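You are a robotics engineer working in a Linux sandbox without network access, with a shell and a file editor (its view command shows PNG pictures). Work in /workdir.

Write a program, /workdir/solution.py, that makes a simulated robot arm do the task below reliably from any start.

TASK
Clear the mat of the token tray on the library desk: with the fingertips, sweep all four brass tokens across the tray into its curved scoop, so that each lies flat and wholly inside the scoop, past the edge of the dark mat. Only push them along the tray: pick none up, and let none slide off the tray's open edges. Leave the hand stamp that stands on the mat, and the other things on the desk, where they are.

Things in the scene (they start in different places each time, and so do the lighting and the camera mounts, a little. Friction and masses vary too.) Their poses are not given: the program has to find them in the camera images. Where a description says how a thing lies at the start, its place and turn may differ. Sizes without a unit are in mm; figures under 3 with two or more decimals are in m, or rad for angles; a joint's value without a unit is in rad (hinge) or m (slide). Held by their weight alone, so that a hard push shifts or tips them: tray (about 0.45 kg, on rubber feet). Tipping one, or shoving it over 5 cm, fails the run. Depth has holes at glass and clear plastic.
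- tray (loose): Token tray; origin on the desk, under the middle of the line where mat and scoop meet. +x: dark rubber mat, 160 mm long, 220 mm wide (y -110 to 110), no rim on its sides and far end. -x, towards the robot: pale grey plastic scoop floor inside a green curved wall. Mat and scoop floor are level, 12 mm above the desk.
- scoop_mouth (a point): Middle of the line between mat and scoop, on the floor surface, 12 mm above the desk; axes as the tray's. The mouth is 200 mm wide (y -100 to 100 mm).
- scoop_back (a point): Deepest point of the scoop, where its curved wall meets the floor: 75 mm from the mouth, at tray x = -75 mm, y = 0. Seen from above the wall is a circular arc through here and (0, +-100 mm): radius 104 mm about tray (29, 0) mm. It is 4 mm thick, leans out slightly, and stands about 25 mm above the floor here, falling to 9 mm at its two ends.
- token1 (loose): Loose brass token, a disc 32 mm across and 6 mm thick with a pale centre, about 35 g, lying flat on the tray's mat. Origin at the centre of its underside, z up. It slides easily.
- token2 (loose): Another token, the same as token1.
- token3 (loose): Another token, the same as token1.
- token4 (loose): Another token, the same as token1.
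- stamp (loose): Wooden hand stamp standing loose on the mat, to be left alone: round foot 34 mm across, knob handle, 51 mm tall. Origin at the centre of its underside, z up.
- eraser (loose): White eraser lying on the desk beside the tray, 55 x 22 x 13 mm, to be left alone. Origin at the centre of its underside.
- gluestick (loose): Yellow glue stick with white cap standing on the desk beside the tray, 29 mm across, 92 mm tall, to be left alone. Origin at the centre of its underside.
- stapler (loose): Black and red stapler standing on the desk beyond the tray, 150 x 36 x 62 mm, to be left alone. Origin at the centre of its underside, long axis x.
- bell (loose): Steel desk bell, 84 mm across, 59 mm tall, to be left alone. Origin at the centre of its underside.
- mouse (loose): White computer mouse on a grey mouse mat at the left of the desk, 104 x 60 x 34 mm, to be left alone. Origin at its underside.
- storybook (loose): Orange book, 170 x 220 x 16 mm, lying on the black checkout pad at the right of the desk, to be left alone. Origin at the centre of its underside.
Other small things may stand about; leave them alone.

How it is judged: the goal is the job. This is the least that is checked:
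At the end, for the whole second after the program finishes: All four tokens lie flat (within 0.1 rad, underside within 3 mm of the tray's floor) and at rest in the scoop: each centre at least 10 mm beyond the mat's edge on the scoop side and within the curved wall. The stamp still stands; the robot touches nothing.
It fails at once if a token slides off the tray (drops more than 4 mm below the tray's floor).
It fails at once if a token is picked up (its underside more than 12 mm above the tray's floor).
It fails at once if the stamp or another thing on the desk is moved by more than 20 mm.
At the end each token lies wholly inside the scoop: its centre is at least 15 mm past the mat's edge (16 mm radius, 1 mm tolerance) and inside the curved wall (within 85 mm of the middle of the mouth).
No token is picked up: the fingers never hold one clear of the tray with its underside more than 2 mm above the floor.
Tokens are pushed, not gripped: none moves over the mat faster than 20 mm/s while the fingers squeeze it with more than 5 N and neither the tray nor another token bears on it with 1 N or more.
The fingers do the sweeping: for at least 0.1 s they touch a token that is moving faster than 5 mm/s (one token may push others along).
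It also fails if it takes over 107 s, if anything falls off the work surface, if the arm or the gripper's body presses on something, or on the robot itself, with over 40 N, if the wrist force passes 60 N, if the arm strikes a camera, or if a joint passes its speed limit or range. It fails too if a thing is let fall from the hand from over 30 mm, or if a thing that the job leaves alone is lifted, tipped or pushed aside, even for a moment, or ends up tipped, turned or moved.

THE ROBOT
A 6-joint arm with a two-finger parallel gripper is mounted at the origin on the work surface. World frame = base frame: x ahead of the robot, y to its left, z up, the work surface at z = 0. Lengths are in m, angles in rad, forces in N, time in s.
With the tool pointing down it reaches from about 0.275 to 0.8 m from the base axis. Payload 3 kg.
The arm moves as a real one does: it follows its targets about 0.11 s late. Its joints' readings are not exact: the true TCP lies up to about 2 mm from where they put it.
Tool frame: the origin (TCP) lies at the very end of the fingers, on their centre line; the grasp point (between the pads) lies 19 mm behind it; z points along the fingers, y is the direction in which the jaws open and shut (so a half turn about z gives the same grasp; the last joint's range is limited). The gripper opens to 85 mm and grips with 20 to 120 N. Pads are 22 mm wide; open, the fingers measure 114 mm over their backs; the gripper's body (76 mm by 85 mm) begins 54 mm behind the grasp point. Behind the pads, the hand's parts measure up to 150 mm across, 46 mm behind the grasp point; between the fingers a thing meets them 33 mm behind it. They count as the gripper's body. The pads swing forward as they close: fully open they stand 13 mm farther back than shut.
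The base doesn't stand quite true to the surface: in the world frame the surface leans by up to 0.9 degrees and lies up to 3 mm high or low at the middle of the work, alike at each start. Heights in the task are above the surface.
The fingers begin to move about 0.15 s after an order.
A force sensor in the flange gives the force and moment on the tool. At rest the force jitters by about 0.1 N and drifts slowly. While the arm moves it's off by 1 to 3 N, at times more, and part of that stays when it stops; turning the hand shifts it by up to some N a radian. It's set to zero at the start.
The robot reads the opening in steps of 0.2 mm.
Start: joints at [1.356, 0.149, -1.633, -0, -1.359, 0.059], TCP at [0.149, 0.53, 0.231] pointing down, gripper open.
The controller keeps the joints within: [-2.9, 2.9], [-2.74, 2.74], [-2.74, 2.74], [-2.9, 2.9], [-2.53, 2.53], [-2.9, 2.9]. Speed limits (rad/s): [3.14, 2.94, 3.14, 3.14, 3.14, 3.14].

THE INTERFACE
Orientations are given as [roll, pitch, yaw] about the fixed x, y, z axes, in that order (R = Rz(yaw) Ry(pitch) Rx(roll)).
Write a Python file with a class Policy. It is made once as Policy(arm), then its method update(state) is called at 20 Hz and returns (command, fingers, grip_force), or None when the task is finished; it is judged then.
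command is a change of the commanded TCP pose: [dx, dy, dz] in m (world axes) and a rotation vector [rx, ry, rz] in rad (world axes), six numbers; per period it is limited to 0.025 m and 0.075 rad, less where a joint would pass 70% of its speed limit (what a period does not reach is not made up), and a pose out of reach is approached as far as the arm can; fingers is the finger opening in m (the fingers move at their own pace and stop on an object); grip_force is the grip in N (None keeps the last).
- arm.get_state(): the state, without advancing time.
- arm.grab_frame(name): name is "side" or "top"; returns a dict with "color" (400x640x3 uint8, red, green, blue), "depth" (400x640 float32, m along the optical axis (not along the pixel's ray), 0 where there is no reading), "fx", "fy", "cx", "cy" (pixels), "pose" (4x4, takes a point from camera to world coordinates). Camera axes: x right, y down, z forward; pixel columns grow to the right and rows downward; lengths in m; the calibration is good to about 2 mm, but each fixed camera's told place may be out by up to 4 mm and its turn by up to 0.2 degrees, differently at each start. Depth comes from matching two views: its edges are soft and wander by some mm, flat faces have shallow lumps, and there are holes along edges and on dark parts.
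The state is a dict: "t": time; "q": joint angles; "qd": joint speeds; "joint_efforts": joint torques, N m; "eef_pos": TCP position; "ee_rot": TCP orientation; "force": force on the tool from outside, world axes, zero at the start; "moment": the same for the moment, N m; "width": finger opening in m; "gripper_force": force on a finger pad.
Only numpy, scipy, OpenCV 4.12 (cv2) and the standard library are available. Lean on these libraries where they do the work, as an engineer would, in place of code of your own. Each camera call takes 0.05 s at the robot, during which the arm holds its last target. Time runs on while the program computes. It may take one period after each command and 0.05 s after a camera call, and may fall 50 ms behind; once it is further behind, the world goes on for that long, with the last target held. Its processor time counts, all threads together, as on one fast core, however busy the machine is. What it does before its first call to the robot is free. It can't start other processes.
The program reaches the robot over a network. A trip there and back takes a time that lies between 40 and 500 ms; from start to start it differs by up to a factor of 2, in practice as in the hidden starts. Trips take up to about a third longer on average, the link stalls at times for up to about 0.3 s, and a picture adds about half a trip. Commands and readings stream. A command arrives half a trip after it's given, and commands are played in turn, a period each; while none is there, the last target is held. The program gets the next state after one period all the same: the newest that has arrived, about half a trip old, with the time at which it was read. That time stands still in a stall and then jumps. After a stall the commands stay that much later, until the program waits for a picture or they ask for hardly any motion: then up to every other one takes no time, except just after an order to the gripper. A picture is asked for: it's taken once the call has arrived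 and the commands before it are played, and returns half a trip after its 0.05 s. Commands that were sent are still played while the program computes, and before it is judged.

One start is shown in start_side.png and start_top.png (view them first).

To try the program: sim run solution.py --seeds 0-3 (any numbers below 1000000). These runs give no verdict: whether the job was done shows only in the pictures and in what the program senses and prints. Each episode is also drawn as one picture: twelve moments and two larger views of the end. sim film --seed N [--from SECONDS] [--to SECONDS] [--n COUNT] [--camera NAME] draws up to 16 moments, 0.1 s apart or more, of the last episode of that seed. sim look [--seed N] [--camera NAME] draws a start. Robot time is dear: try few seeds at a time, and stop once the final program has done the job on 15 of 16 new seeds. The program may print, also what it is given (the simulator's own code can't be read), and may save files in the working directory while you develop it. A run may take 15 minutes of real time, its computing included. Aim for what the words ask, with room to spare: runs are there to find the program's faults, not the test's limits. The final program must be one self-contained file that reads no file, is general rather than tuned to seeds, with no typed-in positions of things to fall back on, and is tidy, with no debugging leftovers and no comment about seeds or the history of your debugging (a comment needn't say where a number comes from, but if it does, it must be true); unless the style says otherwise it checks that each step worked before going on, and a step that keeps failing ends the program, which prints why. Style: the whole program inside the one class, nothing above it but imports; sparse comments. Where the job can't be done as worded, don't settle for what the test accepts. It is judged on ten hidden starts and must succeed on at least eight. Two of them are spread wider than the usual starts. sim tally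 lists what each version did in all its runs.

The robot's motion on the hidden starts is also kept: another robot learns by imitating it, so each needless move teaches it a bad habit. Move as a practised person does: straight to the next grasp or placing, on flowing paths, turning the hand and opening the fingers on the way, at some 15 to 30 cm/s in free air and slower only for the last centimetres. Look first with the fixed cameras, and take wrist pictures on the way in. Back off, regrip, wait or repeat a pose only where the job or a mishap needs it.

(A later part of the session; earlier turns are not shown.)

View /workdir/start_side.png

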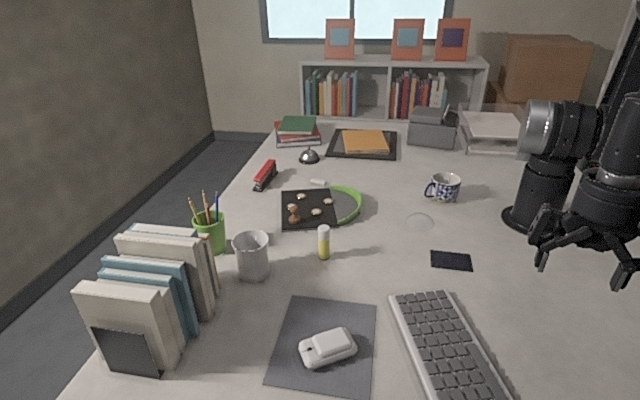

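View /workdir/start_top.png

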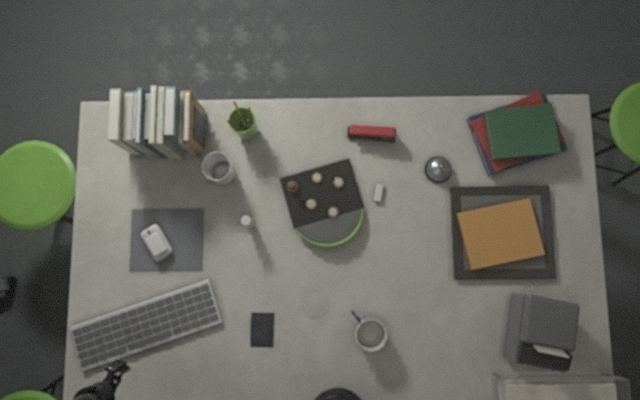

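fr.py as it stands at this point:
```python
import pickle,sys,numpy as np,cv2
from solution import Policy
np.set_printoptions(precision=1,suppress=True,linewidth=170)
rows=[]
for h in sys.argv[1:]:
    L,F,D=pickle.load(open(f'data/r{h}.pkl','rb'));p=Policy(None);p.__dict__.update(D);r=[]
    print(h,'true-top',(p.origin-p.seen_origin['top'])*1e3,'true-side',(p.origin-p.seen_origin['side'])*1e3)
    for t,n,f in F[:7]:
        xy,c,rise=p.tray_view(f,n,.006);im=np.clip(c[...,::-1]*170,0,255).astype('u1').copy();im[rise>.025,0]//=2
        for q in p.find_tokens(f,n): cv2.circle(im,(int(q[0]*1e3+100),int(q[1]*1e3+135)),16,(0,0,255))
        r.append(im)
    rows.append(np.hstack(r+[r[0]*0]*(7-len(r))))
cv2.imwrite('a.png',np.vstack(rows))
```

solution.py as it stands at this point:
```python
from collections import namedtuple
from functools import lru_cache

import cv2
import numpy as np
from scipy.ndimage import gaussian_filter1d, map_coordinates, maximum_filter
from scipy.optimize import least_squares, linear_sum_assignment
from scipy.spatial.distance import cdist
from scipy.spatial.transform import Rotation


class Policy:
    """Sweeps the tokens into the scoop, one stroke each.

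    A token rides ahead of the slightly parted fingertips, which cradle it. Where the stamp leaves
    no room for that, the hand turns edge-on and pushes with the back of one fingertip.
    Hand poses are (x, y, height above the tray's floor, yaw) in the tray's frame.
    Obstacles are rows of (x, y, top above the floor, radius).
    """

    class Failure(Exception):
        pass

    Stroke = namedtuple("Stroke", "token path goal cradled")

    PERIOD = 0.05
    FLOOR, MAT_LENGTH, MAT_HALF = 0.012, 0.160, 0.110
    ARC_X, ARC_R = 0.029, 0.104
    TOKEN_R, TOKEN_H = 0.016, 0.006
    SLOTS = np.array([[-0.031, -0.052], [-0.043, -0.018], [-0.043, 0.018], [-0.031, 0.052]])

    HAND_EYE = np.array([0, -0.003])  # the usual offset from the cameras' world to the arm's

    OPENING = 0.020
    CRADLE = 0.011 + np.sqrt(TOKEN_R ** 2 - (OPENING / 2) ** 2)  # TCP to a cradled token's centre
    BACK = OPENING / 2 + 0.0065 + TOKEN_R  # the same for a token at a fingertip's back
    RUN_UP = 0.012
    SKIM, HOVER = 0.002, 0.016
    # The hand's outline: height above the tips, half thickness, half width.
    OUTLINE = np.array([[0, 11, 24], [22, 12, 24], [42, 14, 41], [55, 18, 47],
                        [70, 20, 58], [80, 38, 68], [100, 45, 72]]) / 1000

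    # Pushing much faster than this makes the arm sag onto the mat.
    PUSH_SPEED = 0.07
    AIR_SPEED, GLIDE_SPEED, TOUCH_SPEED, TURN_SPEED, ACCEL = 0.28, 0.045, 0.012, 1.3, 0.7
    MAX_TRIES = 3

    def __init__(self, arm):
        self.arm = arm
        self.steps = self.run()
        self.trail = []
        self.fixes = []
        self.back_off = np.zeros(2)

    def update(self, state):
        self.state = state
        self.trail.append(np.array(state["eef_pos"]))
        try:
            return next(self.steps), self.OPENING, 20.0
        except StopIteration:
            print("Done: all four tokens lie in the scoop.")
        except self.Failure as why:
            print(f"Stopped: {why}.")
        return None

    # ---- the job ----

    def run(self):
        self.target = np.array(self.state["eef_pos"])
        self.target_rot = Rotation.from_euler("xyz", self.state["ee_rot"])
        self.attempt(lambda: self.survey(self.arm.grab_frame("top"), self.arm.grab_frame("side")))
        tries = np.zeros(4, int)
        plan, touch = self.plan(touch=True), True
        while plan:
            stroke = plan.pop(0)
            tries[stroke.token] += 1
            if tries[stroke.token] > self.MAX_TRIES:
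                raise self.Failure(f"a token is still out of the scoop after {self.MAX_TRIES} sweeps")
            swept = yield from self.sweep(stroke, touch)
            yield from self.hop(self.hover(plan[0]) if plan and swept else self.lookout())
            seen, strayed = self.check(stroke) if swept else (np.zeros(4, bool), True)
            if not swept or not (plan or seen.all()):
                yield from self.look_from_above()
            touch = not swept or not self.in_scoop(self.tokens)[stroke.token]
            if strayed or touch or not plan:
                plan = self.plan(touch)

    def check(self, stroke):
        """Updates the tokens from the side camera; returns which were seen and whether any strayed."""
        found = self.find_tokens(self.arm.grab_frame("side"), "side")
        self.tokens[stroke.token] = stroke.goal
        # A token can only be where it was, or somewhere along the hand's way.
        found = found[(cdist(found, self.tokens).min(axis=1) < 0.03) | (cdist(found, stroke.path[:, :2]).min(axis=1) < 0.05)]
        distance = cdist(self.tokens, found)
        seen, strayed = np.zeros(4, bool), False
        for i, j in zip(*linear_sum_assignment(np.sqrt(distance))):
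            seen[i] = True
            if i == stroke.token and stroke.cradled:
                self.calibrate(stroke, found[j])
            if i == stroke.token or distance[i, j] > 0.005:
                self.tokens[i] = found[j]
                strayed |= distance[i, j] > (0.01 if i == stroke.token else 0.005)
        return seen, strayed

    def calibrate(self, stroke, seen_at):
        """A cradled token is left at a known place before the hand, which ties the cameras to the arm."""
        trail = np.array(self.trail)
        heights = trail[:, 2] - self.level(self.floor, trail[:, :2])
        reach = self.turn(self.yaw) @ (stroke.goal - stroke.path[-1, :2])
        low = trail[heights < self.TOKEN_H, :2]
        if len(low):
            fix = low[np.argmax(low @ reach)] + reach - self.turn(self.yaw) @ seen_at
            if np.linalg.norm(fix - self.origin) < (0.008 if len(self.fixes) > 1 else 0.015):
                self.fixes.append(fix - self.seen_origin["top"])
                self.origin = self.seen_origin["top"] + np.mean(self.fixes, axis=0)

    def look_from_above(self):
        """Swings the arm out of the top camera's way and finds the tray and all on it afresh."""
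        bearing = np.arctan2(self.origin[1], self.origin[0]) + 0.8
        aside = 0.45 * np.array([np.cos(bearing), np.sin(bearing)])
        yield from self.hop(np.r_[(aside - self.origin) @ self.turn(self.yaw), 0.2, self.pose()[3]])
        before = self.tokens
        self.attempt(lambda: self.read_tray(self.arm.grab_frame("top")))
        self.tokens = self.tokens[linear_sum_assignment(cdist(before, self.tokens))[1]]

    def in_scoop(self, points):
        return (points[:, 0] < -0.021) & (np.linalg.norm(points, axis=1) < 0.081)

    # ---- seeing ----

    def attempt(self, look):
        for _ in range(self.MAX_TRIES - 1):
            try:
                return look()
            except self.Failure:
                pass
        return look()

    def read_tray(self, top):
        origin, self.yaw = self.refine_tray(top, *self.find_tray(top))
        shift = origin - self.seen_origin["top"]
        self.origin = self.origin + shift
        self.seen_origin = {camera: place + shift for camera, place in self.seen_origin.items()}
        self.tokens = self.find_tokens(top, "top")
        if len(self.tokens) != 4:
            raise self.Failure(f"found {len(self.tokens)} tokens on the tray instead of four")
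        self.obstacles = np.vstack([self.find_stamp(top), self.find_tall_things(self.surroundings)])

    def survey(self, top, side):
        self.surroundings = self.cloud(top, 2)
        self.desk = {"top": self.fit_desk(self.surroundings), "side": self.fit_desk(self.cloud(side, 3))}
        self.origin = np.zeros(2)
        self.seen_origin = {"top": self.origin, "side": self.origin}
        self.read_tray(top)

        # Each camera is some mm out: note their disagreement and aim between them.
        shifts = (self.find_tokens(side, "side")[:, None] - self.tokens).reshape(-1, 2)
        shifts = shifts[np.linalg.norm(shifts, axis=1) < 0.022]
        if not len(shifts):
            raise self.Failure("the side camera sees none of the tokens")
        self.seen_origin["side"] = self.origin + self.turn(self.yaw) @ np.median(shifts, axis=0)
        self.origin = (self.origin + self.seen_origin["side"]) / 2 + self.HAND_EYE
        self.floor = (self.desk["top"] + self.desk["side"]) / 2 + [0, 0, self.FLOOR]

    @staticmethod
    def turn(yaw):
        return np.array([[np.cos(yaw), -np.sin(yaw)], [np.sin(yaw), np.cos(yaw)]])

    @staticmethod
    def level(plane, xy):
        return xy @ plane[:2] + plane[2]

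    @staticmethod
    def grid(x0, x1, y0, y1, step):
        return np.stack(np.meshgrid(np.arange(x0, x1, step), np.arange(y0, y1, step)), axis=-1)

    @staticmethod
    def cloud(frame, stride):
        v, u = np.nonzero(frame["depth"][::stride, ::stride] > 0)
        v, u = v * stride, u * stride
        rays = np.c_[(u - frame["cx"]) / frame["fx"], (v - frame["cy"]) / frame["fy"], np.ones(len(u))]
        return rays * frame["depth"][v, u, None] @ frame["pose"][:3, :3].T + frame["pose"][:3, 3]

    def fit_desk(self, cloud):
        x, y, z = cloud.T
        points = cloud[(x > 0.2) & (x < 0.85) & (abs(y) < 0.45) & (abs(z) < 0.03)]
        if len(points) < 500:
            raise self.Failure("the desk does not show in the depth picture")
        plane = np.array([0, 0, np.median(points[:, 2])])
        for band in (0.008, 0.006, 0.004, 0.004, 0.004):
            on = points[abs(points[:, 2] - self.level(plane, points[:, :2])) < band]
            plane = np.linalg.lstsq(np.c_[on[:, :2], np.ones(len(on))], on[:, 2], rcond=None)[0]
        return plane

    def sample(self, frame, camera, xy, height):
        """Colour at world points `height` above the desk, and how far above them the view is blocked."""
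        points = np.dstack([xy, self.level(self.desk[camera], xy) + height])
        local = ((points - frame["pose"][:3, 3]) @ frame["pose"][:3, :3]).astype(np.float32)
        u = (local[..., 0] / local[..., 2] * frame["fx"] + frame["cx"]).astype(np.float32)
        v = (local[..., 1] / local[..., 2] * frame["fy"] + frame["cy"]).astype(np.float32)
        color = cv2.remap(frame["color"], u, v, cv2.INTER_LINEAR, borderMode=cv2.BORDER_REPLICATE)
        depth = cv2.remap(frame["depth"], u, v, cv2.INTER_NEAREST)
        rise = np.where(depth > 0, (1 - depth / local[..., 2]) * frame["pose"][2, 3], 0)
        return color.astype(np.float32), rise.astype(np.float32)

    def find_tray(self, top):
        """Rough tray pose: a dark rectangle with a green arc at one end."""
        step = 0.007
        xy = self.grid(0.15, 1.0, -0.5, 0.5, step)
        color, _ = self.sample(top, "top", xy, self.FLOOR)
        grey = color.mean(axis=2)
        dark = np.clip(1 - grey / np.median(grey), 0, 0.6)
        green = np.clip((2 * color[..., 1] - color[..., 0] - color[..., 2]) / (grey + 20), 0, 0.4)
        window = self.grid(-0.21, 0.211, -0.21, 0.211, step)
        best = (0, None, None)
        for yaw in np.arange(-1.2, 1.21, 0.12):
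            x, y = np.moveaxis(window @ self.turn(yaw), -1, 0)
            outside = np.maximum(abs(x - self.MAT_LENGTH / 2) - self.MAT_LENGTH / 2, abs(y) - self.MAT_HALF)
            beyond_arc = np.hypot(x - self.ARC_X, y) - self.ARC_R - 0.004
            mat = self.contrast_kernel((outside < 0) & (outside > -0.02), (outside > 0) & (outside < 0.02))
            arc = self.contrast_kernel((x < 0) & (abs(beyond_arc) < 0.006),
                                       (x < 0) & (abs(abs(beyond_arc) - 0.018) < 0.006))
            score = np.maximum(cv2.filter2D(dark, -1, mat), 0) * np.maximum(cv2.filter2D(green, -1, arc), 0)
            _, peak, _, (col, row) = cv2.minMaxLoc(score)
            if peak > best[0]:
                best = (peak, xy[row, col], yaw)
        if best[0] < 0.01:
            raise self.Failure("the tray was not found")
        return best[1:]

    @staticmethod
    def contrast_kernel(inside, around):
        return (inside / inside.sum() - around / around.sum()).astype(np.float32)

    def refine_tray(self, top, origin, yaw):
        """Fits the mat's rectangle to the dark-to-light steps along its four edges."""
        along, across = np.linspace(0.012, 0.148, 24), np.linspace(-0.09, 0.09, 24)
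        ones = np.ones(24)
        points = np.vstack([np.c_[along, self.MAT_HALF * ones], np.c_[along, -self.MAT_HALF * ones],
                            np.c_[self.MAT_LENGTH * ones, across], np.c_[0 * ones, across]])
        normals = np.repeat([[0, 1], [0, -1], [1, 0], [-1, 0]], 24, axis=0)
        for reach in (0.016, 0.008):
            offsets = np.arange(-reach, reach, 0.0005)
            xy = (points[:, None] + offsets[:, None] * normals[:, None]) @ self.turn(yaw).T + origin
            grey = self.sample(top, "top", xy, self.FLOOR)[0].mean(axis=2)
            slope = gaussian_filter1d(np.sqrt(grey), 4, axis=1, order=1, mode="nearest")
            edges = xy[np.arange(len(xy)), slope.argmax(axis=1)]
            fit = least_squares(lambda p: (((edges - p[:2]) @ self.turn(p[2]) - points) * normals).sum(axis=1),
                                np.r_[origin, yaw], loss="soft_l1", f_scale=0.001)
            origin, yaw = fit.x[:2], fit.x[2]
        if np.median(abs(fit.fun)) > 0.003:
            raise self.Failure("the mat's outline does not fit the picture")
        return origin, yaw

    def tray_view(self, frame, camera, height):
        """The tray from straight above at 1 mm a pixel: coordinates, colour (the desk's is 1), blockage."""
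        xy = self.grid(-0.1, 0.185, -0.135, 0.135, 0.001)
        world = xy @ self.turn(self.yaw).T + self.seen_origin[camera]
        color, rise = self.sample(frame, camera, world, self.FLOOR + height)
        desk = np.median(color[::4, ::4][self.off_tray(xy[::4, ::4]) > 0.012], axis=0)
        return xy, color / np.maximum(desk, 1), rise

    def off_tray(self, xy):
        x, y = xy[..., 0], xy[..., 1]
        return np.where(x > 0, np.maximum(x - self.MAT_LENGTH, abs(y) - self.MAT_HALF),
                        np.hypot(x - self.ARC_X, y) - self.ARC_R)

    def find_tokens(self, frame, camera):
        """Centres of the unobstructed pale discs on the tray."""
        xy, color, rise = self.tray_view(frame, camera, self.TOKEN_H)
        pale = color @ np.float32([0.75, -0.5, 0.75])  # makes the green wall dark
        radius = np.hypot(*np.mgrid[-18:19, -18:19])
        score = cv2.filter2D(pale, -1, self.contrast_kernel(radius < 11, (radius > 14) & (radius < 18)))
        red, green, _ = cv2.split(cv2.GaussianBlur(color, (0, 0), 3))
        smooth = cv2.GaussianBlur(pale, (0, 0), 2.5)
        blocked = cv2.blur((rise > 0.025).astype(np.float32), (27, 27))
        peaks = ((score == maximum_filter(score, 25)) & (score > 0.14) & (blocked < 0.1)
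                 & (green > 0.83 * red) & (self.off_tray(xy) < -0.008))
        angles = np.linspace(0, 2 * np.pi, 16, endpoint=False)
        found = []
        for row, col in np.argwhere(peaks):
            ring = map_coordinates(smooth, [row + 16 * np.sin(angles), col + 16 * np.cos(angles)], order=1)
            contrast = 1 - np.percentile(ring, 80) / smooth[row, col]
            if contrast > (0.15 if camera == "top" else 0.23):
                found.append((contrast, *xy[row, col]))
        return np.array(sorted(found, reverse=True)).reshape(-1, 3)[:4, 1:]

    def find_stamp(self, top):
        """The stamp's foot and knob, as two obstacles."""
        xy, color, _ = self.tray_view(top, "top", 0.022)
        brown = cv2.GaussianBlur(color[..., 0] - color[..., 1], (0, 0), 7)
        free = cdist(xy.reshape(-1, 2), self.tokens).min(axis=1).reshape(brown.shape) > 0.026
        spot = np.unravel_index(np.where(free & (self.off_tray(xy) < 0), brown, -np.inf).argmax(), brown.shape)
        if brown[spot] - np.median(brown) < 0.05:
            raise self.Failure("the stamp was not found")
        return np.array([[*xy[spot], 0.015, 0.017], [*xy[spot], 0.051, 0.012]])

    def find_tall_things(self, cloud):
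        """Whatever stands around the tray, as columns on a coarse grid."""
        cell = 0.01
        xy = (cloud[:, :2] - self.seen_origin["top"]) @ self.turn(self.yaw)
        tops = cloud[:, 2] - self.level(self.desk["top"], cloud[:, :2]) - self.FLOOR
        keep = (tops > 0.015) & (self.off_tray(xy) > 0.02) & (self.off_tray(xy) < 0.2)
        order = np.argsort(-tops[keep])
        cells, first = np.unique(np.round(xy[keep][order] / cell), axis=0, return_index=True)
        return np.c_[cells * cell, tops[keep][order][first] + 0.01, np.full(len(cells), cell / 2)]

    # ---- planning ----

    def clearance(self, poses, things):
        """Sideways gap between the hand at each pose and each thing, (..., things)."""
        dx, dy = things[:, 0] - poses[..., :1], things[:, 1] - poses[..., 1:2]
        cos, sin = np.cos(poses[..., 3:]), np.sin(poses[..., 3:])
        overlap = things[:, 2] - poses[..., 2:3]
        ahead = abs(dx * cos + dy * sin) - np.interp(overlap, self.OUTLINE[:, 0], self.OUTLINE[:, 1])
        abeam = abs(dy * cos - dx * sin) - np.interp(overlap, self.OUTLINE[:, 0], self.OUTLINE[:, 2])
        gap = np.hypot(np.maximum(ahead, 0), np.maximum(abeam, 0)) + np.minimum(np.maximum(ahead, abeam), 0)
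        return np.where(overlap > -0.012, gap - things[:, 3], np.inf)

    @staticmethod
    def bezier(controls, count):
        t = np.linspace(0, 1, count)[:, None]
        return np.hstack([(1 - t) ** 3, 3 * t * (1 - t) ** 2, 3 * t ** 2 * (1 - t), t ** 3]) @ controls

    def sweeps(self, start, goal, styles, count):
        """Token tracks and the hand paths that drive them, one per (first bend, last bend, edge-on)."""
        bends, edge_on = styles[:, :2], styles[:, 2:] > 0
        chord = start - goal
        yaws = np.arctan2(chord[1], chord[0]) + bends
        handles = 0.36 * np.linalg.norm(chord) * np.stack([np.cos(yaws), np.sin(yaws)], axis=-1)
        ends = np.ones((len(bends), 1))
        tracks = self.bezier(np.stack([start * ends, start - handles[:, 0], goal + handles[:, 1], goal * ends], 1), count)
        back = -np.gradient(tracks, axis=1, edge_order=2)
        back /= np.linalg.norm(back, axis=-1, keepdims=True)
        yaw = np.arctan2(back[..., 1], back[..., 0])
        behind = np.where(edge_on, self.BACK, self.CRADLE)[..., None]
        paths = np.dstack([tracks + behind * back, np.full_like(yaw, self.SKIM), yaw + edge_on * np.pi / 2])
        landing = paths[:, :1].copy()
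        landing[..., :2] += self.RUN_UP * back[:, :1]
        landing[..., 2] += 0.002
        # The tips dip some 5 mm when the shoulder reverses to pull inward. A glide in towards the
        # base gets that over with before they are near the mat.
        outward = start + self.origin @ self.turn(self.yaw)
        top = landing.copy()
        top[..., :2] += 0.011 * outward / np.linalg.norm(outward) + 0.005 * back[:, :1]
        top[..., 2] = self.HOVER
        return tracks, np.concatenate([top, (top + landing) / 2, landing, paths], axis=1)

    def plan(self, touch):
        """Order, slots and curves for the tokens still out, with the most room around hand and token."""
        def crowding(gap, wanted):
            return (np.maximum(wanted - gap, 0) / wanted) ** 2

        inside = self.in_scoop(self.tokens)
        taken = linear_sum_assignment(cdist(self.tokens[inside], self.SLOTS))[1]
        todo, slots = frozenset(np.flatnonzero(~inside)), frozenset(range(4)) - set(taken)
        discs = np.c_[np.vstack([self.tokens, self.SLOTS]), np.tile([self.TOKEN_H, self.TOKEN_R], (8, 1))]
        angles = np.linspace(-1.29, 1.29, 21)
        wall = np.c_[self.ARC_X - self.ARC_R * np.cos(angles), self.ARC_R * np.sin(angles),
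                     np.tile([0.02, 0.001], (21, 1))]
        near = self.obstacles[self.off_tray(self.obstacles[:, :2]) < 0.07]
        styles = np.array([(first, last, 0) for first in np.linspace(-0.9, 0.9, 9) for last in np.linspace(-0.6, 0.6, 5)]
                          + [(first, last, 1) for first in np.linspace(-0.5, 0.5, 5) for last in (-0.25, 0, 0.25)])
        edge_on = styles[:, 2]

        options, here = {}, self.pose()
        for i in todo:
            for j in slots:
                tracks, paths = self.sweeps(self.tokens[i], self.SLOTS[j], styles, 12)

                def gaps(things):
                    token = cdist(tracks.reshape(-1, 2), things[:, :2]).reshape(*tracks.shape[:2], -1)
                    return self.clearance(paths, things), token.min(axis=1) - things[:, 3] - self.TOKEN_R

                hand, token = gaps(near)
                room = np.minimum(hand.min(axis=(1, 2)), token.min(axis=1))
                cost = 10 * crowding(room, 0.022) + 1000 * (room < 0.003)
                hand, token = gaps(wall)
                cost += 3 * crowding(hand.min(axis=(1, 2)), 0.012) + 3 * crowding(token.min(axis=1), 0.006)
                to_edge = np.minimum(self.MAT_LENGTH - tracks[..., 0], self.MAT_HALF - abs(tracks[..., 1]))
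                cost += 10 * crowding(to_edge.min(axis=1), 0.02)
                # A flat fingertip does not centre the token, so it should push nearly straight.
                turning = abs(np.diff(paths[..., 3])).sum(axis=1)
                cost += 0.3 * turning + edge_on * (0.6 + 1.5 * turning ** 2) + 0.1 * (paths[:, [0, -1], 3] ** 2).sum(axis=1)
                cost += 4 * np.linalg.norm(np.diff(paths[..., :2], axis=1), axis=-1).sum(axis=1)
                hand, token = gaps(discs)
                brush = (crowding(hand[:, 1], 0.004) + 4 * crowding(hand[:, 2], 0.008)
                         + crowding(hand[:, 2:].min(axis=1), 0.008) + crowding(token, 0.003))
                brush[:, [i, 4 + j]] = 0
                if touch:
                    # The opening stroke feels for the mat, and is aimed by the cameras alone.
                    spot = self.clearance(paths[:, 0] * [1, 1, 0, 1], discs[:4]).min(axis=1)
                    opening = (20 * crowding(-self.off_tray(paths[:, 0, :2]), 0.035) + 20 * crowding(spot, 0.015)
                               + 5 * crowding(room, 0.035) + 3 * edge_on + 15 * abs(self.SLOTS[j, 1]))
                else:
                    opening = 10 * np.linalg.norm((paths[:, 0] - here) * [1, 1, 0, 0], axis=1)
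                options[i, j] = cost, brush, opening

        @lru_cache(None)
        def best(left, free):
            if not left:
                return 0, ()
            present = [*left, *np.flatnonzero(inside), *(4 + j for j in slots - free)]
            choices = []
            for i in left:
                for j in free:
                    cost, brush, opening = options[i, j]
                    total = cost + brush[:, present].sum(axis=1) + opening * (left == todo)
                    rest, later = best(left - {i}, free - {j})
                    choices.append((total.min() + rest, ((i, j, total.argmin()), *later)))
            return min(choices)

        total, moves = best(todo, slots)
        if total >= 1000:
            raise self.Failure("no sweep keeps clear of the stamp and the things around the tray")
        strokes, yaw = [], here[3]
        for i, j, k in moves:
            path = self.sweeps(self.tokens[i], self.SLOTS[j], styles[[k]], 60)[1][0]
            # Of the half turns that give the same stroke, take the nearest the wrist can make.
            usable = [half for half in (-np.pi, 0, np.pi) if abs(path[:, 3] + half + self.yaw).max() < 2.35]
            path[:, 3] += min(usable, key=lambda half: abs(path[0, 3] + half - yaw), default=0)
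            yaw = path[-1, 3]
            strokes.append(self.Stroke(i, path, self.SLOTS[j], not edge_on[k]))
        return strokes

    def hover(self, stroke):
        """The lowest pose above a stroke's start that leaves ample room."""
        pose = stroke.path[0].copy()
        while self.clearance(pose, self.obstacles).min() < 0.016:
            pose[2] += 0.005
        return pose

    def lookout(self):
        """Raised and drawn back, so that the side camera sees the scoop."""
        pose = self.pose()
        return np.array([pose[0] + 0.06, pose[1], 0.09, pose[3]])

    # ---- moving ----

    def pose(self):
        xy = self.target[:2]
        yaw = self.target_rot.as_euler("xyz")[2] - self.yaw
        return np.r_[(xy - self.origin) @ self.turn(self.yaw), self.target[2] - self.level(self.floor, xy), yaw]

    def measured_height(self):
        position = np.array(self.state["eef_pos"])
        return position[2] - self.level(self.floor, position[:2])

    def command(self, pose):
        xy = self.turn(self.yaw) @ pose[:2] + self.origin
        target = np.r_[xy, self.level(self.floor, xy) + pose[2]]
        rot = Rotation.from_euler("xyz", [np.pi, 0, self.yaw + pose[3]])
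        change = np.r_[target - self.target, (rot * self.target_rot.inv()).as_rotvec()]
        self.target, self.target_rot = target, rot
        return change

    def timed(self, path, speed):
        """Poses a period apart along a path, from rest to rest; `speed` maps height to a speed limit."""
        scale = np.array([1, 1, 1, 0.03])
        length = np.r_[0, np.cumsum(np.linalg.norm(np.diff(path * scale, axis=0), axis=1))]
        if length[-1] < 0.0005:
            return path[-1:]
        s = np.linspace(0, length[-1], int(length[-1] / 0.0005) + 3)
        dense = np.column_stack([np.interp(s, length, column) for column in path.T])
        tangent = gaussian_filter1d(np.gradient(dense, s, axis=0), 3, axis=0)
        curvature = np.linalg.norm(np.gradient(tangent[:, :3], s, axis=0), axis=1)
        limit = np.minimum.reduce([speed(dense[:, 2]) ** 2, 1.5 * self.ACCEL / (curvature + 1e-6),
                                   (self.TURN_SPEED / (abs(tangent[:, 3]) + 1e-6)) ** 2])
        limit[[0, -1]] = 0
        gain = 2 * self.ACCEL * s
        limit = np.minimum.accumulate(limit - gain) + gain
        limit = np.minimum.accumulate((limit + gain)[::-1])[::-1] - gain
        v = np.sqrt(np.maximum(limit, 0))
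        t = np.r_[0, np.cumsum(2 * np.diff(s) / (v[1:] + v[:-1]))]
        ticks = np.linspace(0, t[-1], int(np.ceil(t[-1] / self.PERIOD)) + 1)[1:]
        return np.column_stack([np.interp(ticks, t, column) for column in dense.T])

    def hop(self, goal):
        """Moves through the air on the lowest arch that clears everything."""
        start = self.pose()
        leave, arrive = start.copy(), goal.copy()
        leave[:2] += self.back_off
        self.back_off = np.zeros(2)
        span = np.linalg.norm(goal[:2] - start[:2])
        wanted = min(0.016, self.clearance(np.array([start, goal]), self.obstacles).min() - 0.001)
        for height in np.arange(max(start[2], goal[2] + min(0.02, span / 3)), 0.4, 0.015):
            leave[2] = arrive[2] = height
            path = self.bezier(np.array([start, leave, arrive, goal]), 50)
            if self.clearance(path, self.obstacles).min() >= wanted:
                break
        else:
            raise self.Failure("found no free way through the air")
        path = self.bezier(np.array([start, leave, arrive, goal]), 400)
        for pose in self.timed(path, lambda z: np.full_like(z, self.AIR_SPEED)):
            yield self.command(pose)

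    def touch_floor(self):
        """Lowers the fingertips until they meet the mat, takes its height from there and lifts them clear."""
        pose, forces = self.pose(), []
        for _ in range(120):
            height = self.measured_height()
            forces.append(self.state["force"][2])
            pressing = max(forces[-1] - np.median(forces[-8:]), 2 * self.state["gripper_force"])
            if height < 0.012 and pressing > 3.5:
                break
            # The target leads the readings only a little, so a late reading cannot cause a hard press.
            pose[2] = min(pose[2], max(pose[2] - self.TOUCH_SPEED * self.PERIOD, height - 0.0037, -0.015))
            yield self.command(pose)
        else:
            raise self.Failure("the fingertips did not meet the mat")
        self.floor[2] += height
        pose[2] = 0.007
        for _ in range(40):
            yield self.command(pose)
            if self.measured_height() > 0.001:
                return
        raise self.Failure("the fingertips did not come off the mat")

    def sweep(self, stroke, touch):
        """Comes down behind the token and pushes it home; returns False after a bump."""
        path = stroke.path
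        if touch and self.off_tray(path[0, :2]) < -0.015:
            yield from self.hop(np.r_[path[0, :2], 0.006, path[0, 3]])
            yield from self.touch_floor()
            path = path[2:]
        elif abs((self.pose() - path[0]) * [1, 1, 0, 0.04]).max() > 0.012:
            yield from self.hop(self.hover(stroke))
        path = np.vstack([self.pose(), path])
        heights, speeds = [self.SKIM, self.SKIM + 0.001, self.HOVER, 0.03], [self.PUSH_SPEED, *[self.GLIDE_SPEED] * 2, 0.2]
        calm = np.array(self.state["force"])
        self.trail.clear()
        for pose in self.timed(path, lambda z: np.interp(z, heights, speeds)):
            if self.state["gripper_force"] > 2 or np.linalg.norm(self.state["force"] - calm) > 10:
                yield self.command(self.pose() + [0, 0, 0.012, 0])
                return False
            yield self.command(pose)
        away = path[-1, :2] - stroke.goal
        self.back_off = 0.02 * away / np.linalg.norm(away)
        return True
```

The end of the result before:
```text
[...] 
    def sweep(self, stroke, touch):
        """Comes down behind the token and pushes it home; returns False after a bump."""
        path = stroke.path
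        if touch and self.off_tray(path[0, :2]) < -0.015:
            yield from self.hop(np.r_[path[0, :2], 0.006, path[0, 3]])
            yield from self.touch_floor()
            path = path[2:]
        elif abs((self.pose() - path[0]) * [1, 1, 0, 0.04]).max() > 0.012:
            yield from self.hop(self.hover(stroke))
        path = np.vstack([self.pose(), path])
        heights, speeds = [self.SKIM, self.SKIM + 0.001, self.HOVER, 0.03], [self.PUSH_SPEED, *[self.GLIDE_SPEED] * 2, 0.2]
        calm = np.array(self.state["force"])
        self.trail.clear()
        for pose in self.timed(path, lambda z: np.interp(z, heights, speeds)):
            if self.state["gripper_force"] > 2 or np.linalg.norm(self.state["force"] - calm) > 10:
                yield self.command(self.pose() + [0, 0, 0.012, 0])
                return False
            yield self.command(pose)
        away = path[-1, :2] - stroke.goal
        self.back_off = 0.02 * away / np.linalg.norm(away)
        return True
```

```bash
cd /workdir; cat > id_tail.py <<'E'

_Base=Policy
class Policy(_Base):
    def run(s):
        np.set_printoptions(precision=1,suppress=True,linewidth=200)
        s.target=np.array(s.state["eef_pos"]); s.target_rot=Rotation.from_euler("xyz",s.state["ee_rot"])
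        s.yaw=0; s.floor=np.array([0,0,.09]); s.obstacles=np.array([[1,1,0.5,0.]])
        for ox in (.60,.65,.36):
            s.origin=np.array([ox,0]); path=s.sweeps(np.array([.125,0.]),np.array([.03,.02]),np.array([[0,0,0.]]),60)[1][0]
            yield from s.hop(path[0]+[0,0,0,0])
            s.arm.grab_frame('side')
            yield from s.sweep(s.Stroke(0,path,np.array([.03,.02]),True),False)
            for _ in range(8): yield np.zeros(6)
            t=np.array(s.trail); print('start r',path[0,0]+ox,'contact r',path[3,0]+ox,'end err',(t[-1]-s.target)*1e3); print(t[:40,0]*1e3); print((t[:,2]-.09)*1e3)
E
cat solution.py id_tail.py > idp.py; sim run idp.py --seeds 3
python3 - <<'E'
import pickle,numpy as np,cv2
from solution import Policy
for i in range(8):
    st,fr=pickle.load(open(f'data/s{i}.pkl','rb'));p=Policy(None);p.survey(fr[0][1],fr[1][1]);o=p.obstacles[2:]
    g=o[(o[:,1]>.12)&(o[:,1]<.27)&(o[:,0]<.17)];g=g[p.off_tray(g[:,:2])<p.off_tray(g[:,:2]).min()+.04]
    print(i,len(g),'closest',round(p.off_tray(g[:,:2]).min()*1e3),'top',round(g[:,2].max()*1e3),'n>70:',(g[:,2]>.07).sum(),'near',(p.off_tray(o[:,:2])<.12).sum())
E
```

```text
seed 3: ran (15.87 s)
  peaks (forces smoothed over 0.04 s; joint_speed as a share of its limit): {'wrist_N': 1.35, 'joint_speed': 0.41}
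  printed:
    start r 0.7756214768767798 contact r 0.747986130532005 end err [0.3 0.5 1.2]
    [774.5 775.  775.4 775.5 775.7 776.5 776.3 775.3 772.6 768.9 767.  765.2 763.4 762.  759.6 757.9 755.7 753.8 752.2 749.9 744.7 742.4 739.6 734.  730.7 727.4 724.3 721.1 719.  715.7 711.4 708.2 705.
     701.7 699.4 695.5 691.6 688.2 685.4 682.6]
    [17.9 18.1 18.2 18.1 17.9 17.8 16.3 14.  10.3  7.   6.   5.6  5.4  5.1  4.3  3.9  3.5  3.2  3.   2.7  2.3  2.3  2.3  2.6  2.7  2.8  2.8  2.8  2.7  2.6  2.6  2.6  2.6  2.6  2.5  2.5  2.6  2.6  2.6
      2.6  2.6  2.6  2.6  2.6  2.6  2.6  2.6  2.7  3.   3.1  3.2  3.2]
    start r 0.8256214768767799 contact r 0.7979861305320051 end err [0.4 0.1 1.4]
    [825.5 825.6 825.7 825.8 825.8 825.2 823.2 821.1 819.3 817.3 815.3 813.8 813.6 811.1 809.3 806.9 805.1 802.4 799.8 796.8 794.1 790.1 786.8 783.7 780.6 777.8 775.4 772.9 769.6 765.7 762.3 758.4 755.1
     754.5 748.4 745.  741.7 738.9 735.  731.6]
    [17.7 18.1 18.3 18.4 18.3 17.5 14.1 10.3  7.9  6.4  6.   6.   6.   5.3  4.6  3.9  3.5  3.1  2.7  2.4  2.2  2.2  2.3  2.5  2.6  2.7  2.7  2.7  2.6  2.5  2.5  2.6  2.6  2.6  2.6  2.6  2.6  2.6  2.6
      2.7  2.7  2.7  2.7  2.7  2.7  2.7  2.7  2.8  3.1  3.4  3.4  3.4]
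    start r 0.5356214768767799 contact r 0.507986130532005 end err [1.  0.6 1. ]
    [536.7 536.8 536.7 536.6 536.4 534.9 533.  531.  529.3 527.2 525.8 524.5 522.5 520.8 519.6 517.2 514.7 512.8 509.8 507.3 504.8 500.5 497.3 494.6 492.  488.2 485.1 483.5 481.3 475.  471.1 468.3 466.1
     463.3 458.3 454.9 451.6 448.2 444.8 441.5]
    [18.3 18.2 18.1 17.9 17.6 15.6 13.6 11.8 10.6  9.3  8.5  7.7  6.4  5.4  4.8  3.9  3.4  3.2  2.8  2.6  2.5  2.5  2.5  2.6  2.6  2.7  2.7  2.6  2.6  2.5  2.5  2.6  2.6  2.6  2.6  2.6  2.6  2.6  2.6
      2.6  2.6  2.6  2.6  2.6  2.6  2.6  2.6  2.6  2.7  2.9  3.   3. ]
    Done: all four tokens lie in the scoop.
seed 3 drawn, picture: /workdir/pics/film_22_3.png
1 run
0 11 closest 110 top 95 n>70: 10 near 87
1 10 closest 100 top 92 n>70: 7 near 66
2 10 closest 90 top 89 n>70: 9 near 61
3 10 closest 90 top 96 n>70: 7 near 65
4 11 closest 110 top 94 n>70: 7 near 45
5 14 closest 120 top 94 n>70: 8 near 0
6 11 closest 100 top 95 n>70: 9 near 33
7 11 closest 100 top 94 n>70: 6 near 7
```

```bash
cd /workdir; python3 - <<'E'
s=open('solution.py').read()
def rep(a,b):
    global s
    assert s.count(a)==1,a
    s=s.replace(a,b)
rep("[:, :2]) < 0.07]","[:, :2]) < 0.115]")
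rep('''        yield from self.hop(np.r_[(aside - self.origin) @ self.turn(self.yaw), 0.2, self.pose()[3]])
''','''        yaw = max(self.pose()[3], bearing - self.yaw - self.WRIST_RANGE)
        yield from self.hop(np.r_[(aside - self.origin) @ self.turn(self.yaw), 0.2, yaw])
''')
rep("    MAX_TRIES = 3\n","    REACH, WRIST_RANGE = 0.82, 2.4\n    MAX_TRIES = 3\n")
rep("if abs(path[:, 3] + half + self.yaw).max() < 2.35]","if abs(path[:, 3] + half + twist).max() < self.WRIST_RANGE]")
rep("        strokes, yaw = [], here[3]\n","        strokes, yaw = [], here[3]\n        twist = self.yaw - np.arctan2(self.origin[1], self.origin[0])\n")
rep('''                cost += 10 * crowding(to_edge.min(axis=1), 0.02)
''','''                reach = np.linalg.norm(paths[:, 0, :2] @ self.turn(self.yaw).T + self.origin, axis=1)
                cost += 10 * crowding(to_edge.min(axis=1), 0.02) + crowding(self.REACH - reach, 0.01)
''')
rep('''                cost += 0.3 * turning + edge_on * (0.6 + 1.5 * turning ** 2) + 0.1 * (paths[:, [0, -1], 3] ** 2).sum(axis=1)
''','''                cost += 0.3 * turning + edge_on * (0.6 + 1.5 * turning ** 2)
                cost += 0.1 * (paths[:, [0, -1], 3] ** 2).sum(axis=1)
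''')
rep('''        found = found[(cdist(found, self.tokens).min(axis=1) < 0.03) | (cdist(found, stroke.path[:, :2]).min(axis=1) < 0.05)]
''','''        found = found[(cdist(found, self.tokens).min(axis=1) < 0.03)
                      | (cdist(found, stroke.path[:, :2]).min(axis=1) < 0.05)]
''')
rep('''        tracks = self.bezier(np.stack([start * ends, start - handles[:, 0], goal + handles[:, 1], goal * ends], 1), count)
''','''        controls = np.stack([start * ends, start - handles[:, 0], goal + handles[:, 1], goal * ends], axis=1)
        tracks = self.bezier(controls, count)
''')
rep('''        styles = np.array([(first, last, 0) for first in np.linspace(-0.9, 0.9, 9) for last in np.linspace(-0.6, 0.6, 5)]
                          + [(first, last, 1) for first in np.linspace(-0.5, 0.5, 5) for last in (-0.25, 0, 0.25)])
''','''        styles = np.array([*product(np.linspace(-0.9, 0.9, 9), np.linspace(-0.6, 0.6, 5), [0]),
                           *product(np.linspace(-0.5, 0.5, 5), np.linspace(-0.25, 0.25, 3), [1])])
''')
rep("from functools import lru_cache\n","from functools import lru_cache\nfrom itertools import product\n")
rep('''        heights, speeds = [self.SKIM, self.SKIM + 0.001, self.HOVER, 0.03], [self.PUSH_SPEED, *[self.GLIDE_SPEED] * 2, 0.2]
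''','''        heights = [self.SKIM, self.SKIM + 0.001, self.HOVER, 0.03]
        speeds = [self.PUSH_SPEED, self.GLIDE_SPEED, self.GLIDE_SPEED, 0.2]
''')
open('solution.py','w').write(s)
E
awk 'length>120' solution.py; OMP_NUM_THREADS=1 python3 off.py | sed 's/.*\]\]//' | head -8; cat solution.py dbg_tail.py > dbg.py; sim run dbg.py --seeds 100-103 | tee o.txt; python3 fr.py $(grep ' log ' o.txt | awk '{print $2}')
```

View /workdir/a.png

```text
 0.26 0.24 [ 29.9  44.8 107.7  17.4]
 0.25 0.15 [ 29.9  44.8 108.2  16.4]
 0.23 0.14 [80.5 21.4 21.1 74.6]
 0.25 0.14 [83.4 22.3 74.3 20.7]
 0.25 0.12 [23.2 39.3 63.4 41.1]
 0.20 0.12 [22.7 39.3 63.7 41.1]
 0.26 0.13 [79.4 61.9 22.6 33.4]
 0.23 0.14 [80.2 61.8 23.1 34.4]
seed 100: ran (22.82 s, 0.09 s of it while the program computed)
  peaks (forces smoothed over 0.04 s; joint_speed as a share of its limit): {'wrist_N': 16.84, 'joint_speed': 0.43}
  printed:
    touch dz 0.3 t 4.12-6.08 floor@.55 14.8
    sweep 2 [ 32. -56.]->[-31. -52.] cradle=True room 31 ok=True t 8.2
       heights: min 2.5 pushing 2.5..3.7
       seen [1 1 1 1] moved False corr [-1.2  0.4] [[121, -62], [74, 59], [-29, -54], [3, 38]]
    sweep 0 [121. -62.]->[-43. -18.] cradle=False room 24 ok=True t 13.2
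       heights: min 2.3 pushing 2.3..3.0
       seen [1 1 1 1] moved False corr [0. 0.] [[-43, -15], [74, 59], [-29, -54], [3, 38]]
    sweep 3 [ 3. 38.]->[-43.  18.] cradle=True room 38 ok=True t 16.3
       heights: min 2.4 pushing 2.4..3.1
       seen [1 1 1 1] moved False corr [0.1 1. ] [[-43, -15], [74, 59], [-29, -54], [-42, 17]]
    sweep 1 [74. 59.]->[-31.  52.] cradle=False room 24 ok=True t 20.2
       heights: min 2.5 pushing 2.5..4.6
       seen [1 1 1 1] moved False corr [0. 0.] [[-43, -15], [-31, 51], [-29, -54], [-42, 17]]
    Done: all four tokens lie in the scoop.
    log 8540
seed 101: ran (22.97 s, 0.12 s of it while the program computed)
  peaks (forces smoothed over 0.04 s; joint_speed as a share of its limit): {'wrist_N': 17.56, 'joint_speed': 0.38}
  printed:
    touch dz -0.6 t 3.86-5.93 floor@.55 14.7
    sweep 3 [15. 12.]->[-43.  18.] cradle=True room 22 ok=True t 7.5
       heights: min 2.4 pushing 2.4..3.4
       seen [0 1 1 1] moved False corr [-0.4  0.3] [[116, -81], [87, 77], [54, -58], [-42, 18]]
    sweep 1 [87. 77.]->[-31.  52.] cradle=True room 25 ok=True t 11.4
       heights: min 2.4 pushing 2.4..3.1
       seen [0 1 1 1] moved False corr [-0.2  0.1] [[116, -81], [-30, 52], [54, -58], [-42, 18]]
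    sweep 2 [ 54. -58.]->[-43. -18.] cradle=True room 17 ok=True t 15.9
       heights: min 2.4 pushing 2.4..2.9
       seen [1 1 1 1] moved False corr [-0.1 -0.1] [[116, -81], [-30, 52], [-42, -18], [-42, 18]]
    sweep 0 [116. -81.]->[-31. -52.] cradle=True room 23 ok=True t 20.3
       heights: min 2.3 pushing 2.3..4.5
       seen [1 1 1 1] moved False corr [-0.1  0.1] [[-30, -52], [-30, 52], [-42, -18], [-42, 18]]
    Done: all four tokens lie in the scoop.
    log 30399
seed 102: ran (23.27 s, 0.1 s of it while the program computed)
  peaks (forces smoothed over 0.04 s; joint_speed as a share of its limit): {'wrist_N': 22.51, 'joint_speed': 0.31}
  printed:
    touch dz -5.2 t 3.99-6.74 floor@.55 14.8
    sweep 3 [ -1. -35.]->[-43. -18.] cradle=True room 48 ok=True t 8.1
       heights: min 2.4 pushing 2.4..3.2
       seen [1 1 1 1] moved False corr [-2.3  0.2] [[108, 76], [123, 7], [37, 26], [-40, -18]]
    sweep 1 [123.   7.]->[-31. -52.] cradle=True room 23 ok=True t 12.9
       heights: min 2.2 pushing 2.2..3.1
       seen [1 1 1 1] moved False corr [-0.3 -0.4] [[108, 76], [-30, -51], [37, 26], [-40, -18]]
    sweep 2 [37. 26.]->[-43.  18.] cradle=True room 57 ok=True t 16.2
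       heights: min 2.4 pushing 2.4..3.0
       seen [1 1 1 1] moved False corr [ 0.2 -0.1] [[108, 76], [-30, -51], [-43, 19], [-40, -18]]
    sweep 0 [108.  76.]->[-31.  52.] cradle=True room 76 ok=True t 20.6
       heights: min 2.2 pushing 2.2..3.0
       seen [1 1 1 1] moved False corr [-0.1  0.4] [[-30, 51], [-30, -51], [-43, 19], [-40, -18]]
    Done: all four tokens lie in the scoop.
    log 75114
seed 103: ran (24.11 s, 0.17 s of it while the program computed)
  peaks (forces smoothed over 0.04 s; joint_speed as a share of its limit): {'wrist_N': 23.3, 'joint_speed': 0.4}
  printed:
    touch dz -2.9 t 3.74-6.56 floor@.55 14.8
    sweep 3 [19. 51.]->[-31.  52.] cradle=True room 75 ok=True t 8.6
       heights: min 2.5 pushing 2.5..3.5
       seen [1 1 0 1] moved False corr [-1.3 -4.9] [[79, 64], [48, -36], [130, 25], [-27, 61]]
    sweep 0 [79. 64.]->[-43. -18.] cradle=True room 73 ok=True t 12.8
       heights: min 2.5 pushing 2.5..3.2
       seen [1 1 1 1] moved False corr [ 0.6 -1.1] [[-43, -15], [48, -36], [130, 25], [-27, 61]]
    sweep 1 [ 48. -36.]->[-31. -52.] cradle=False room 18 ok=True t 16.5
       heights: min 2.5 pushing 2.5..2.7
       seen [1 1 1 1] moved False corr [0. 0.] [[-43, -15], [-31, -56], [130, 25], [-27, 61]]
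    sweep 2 [130.  25.]->[-43.  18.] cradle=False room 38 ok=True t 21.3
       heights: min 2.0 pushing 2.0..2.7
       seen [1 1 1 1] moved False corr [0. 0.] [[-43, -15], [-31, -56], [-43, 17], [-27, 61]]
    Done: all four tokens lie in the scoop.
    log 87599
seed 100 drawn, picture: /workdir/pics/film_26_100.png
seed 101 drawn, picture: /workdir/pics/film_26_101.png
seed 102 drawn, picture: /workdir/pics/film_26_102.png
seed 103 drawn, picture: /workdir/pics/film_26_103.png
4 run
8540 true-top [0.7 2. ] true-side [-3.1 -5.1]
30399 true-top [-1.4 -2.1] true-side [-0.3 -3. ]
75114 true-top [-3.4 -5.8] true-side [-1.6 -0. ]
87599 true-top [ -2.  -11.7] true-side [ 0.6 -6.2]
```

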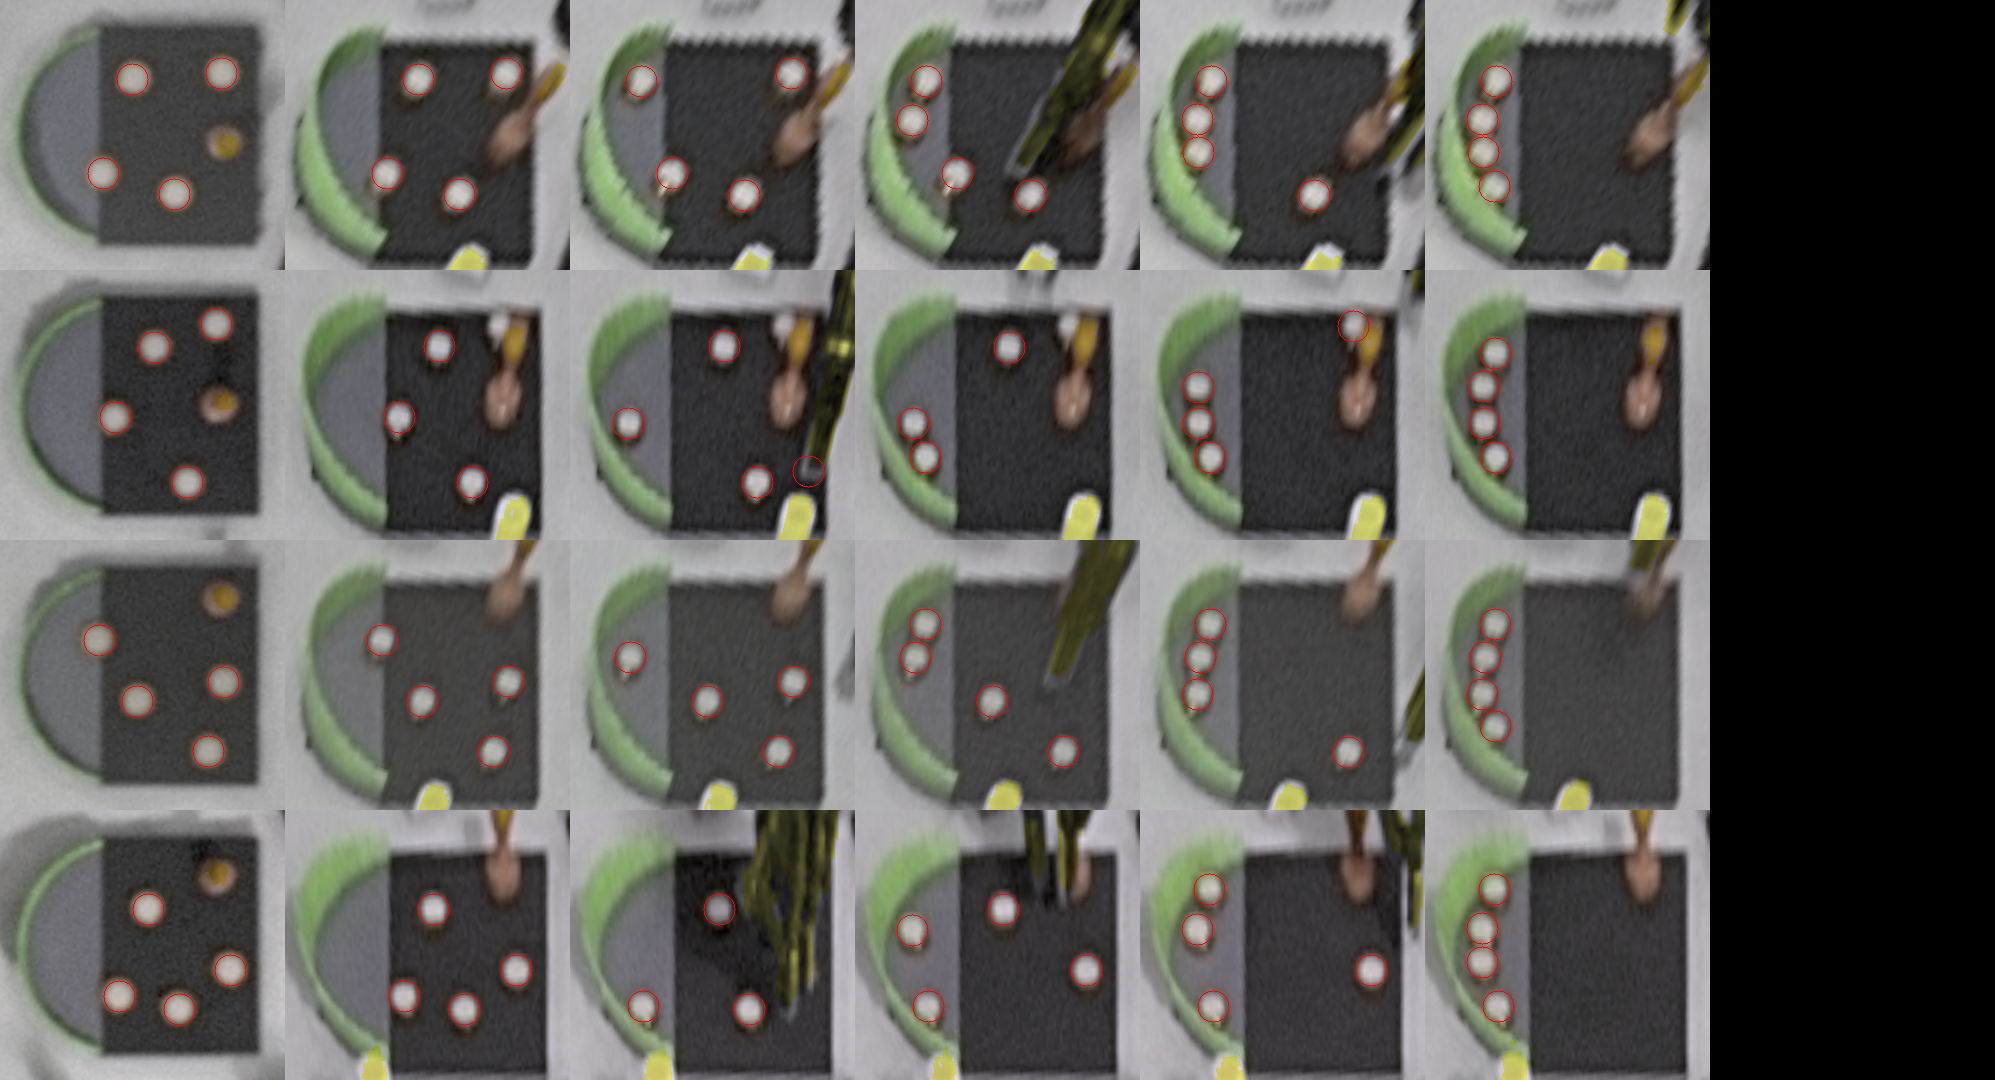

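```bash
cd /workdir; python3 - <<'E'
s=open('solution.py').read()
def between(a,b,new):
    global s
    i=s.index(a);j=s.index(b,i) if b else len(s)
    s=s[:i]+new+s[j:]
between("        self.tokens[stroke.token] = stroke.goal\n        # A token","            seen[i] = True",'''        hand = self.pose()
        if hand[2] < 0.04:
            found = found[np.linalg.norm(found - hand[:2], axis=1) > 0.036]  # a pale fingertip is no token
        self.tokens[stroke.token] = stroke.goal
        distance = cdist(self.tokens, found)
        # Only along the hand's way can a token have moved far.
        in_way = [cdist(points, stroke.path[:, :2]).min(axis=1) < 0.05 for points in (self.tokens, found)]
        possible = (distance < 0.03) | np.outer(*in_way)
        seen, strayed = np.zeros(4, bool), False
        for i, j in zip(*linear_sum_assignment(np.where(possible, np.sqrt(distance), 1))):
            if not possible[i, j]:
                continue
''')
open('solution.py','w').write(s)
E
sed -n '/def check/,/return seen/p' solution.py; sim run solution.py --seeds 200-203
```

```text
    def check(self, stroke):
        """Updates the tokens from the side camera; returns which were seen and whether any strayed."""
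        found = self.find_tokens(self.arm.grab_frame("side"), "side")
        hand = self.pose()
        if hand[2] < 0.04:
            found = found[np.linalg.norm(found - hand[:2], axis=1) > 0.036]  # a pale fingertip is no token
        self.tokens[stroke.token] = stroke.goal
        distance = cdist(self.tokens, found)
        # Only along the hand's way can a token have moved far.
        in_way = [cdist(points, stroke.path[:, :2]).min(axis=1) < 0.05 for points in (self.tokens, found)]
        possible = (distance < 0.03) | np.outer(*in_way)
        seen, strayed = np.zeros(4, bool), False
        for i, j in zip(*linear_sum_assignment(np.where(possible, np.sqrt(distance), 1))):
            if not possible[i, j]:
                continue
            seen[i] = True
            if i == stroke.token and stroke.cradled:
                self.calibrate(stroke, found[j])
            if i == stroke.token or distance[i, j] > 0.005:
                self.tokens[i] = found[j]
                strayed |= distance[i, j] > (0.01 if i == stroke.token else 0.005)
        return seen, strayed
seed 200: ran (22.48 s, 0.09 s of it while the program computed)
  peaks (forces smoothed over 0.04 s; joint_speed as a share of its limit): {'wrist_N': 14.67, 'joint_speed': 0.33}
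  printed:
    Done: all four tokens lie in the scoop.
seed 201: ran (21.75 s, 0.06 s of it while the program computed)
  peaks (forces smoothed over 0.04 s; joint_speed as a share of its limit): {'wrist_N': 19.72, 'joint_speed': 0.35}
  printed:
    Done: all four tokens lie in the scoop.
seed 202: ran (24.58 s, 0.09 s of it while the program computed)
  peaks (forces smoothed over 0.04 s; joint_speed as a share of its limit): {'wrist_N': 15.28, 'joint_speed': 0.39}
  printed:
    Done: all four tokens lie in the scoop.
seed 203: ran (22.96 s, 0.09 s of it while the program computed)
  peaks (forces smoothed over 0.04 s; joint_speed as a share of its limit): {'wrist_N': 17.52, 'joint_speed': 0.41}
  printed:
    Done: all four tokens lie in the scoop.
seed 200 drawn, picture: /workdir/pics/film_30_200.png
seed 201 drawn, picture: /workdir/pics/film_30_201.png
seed 202 drawn, picture: /workdir/pics/film_30_202.png
seed 203 drawn, picture: /workdir/pics/film_30_203.png
4 run
```

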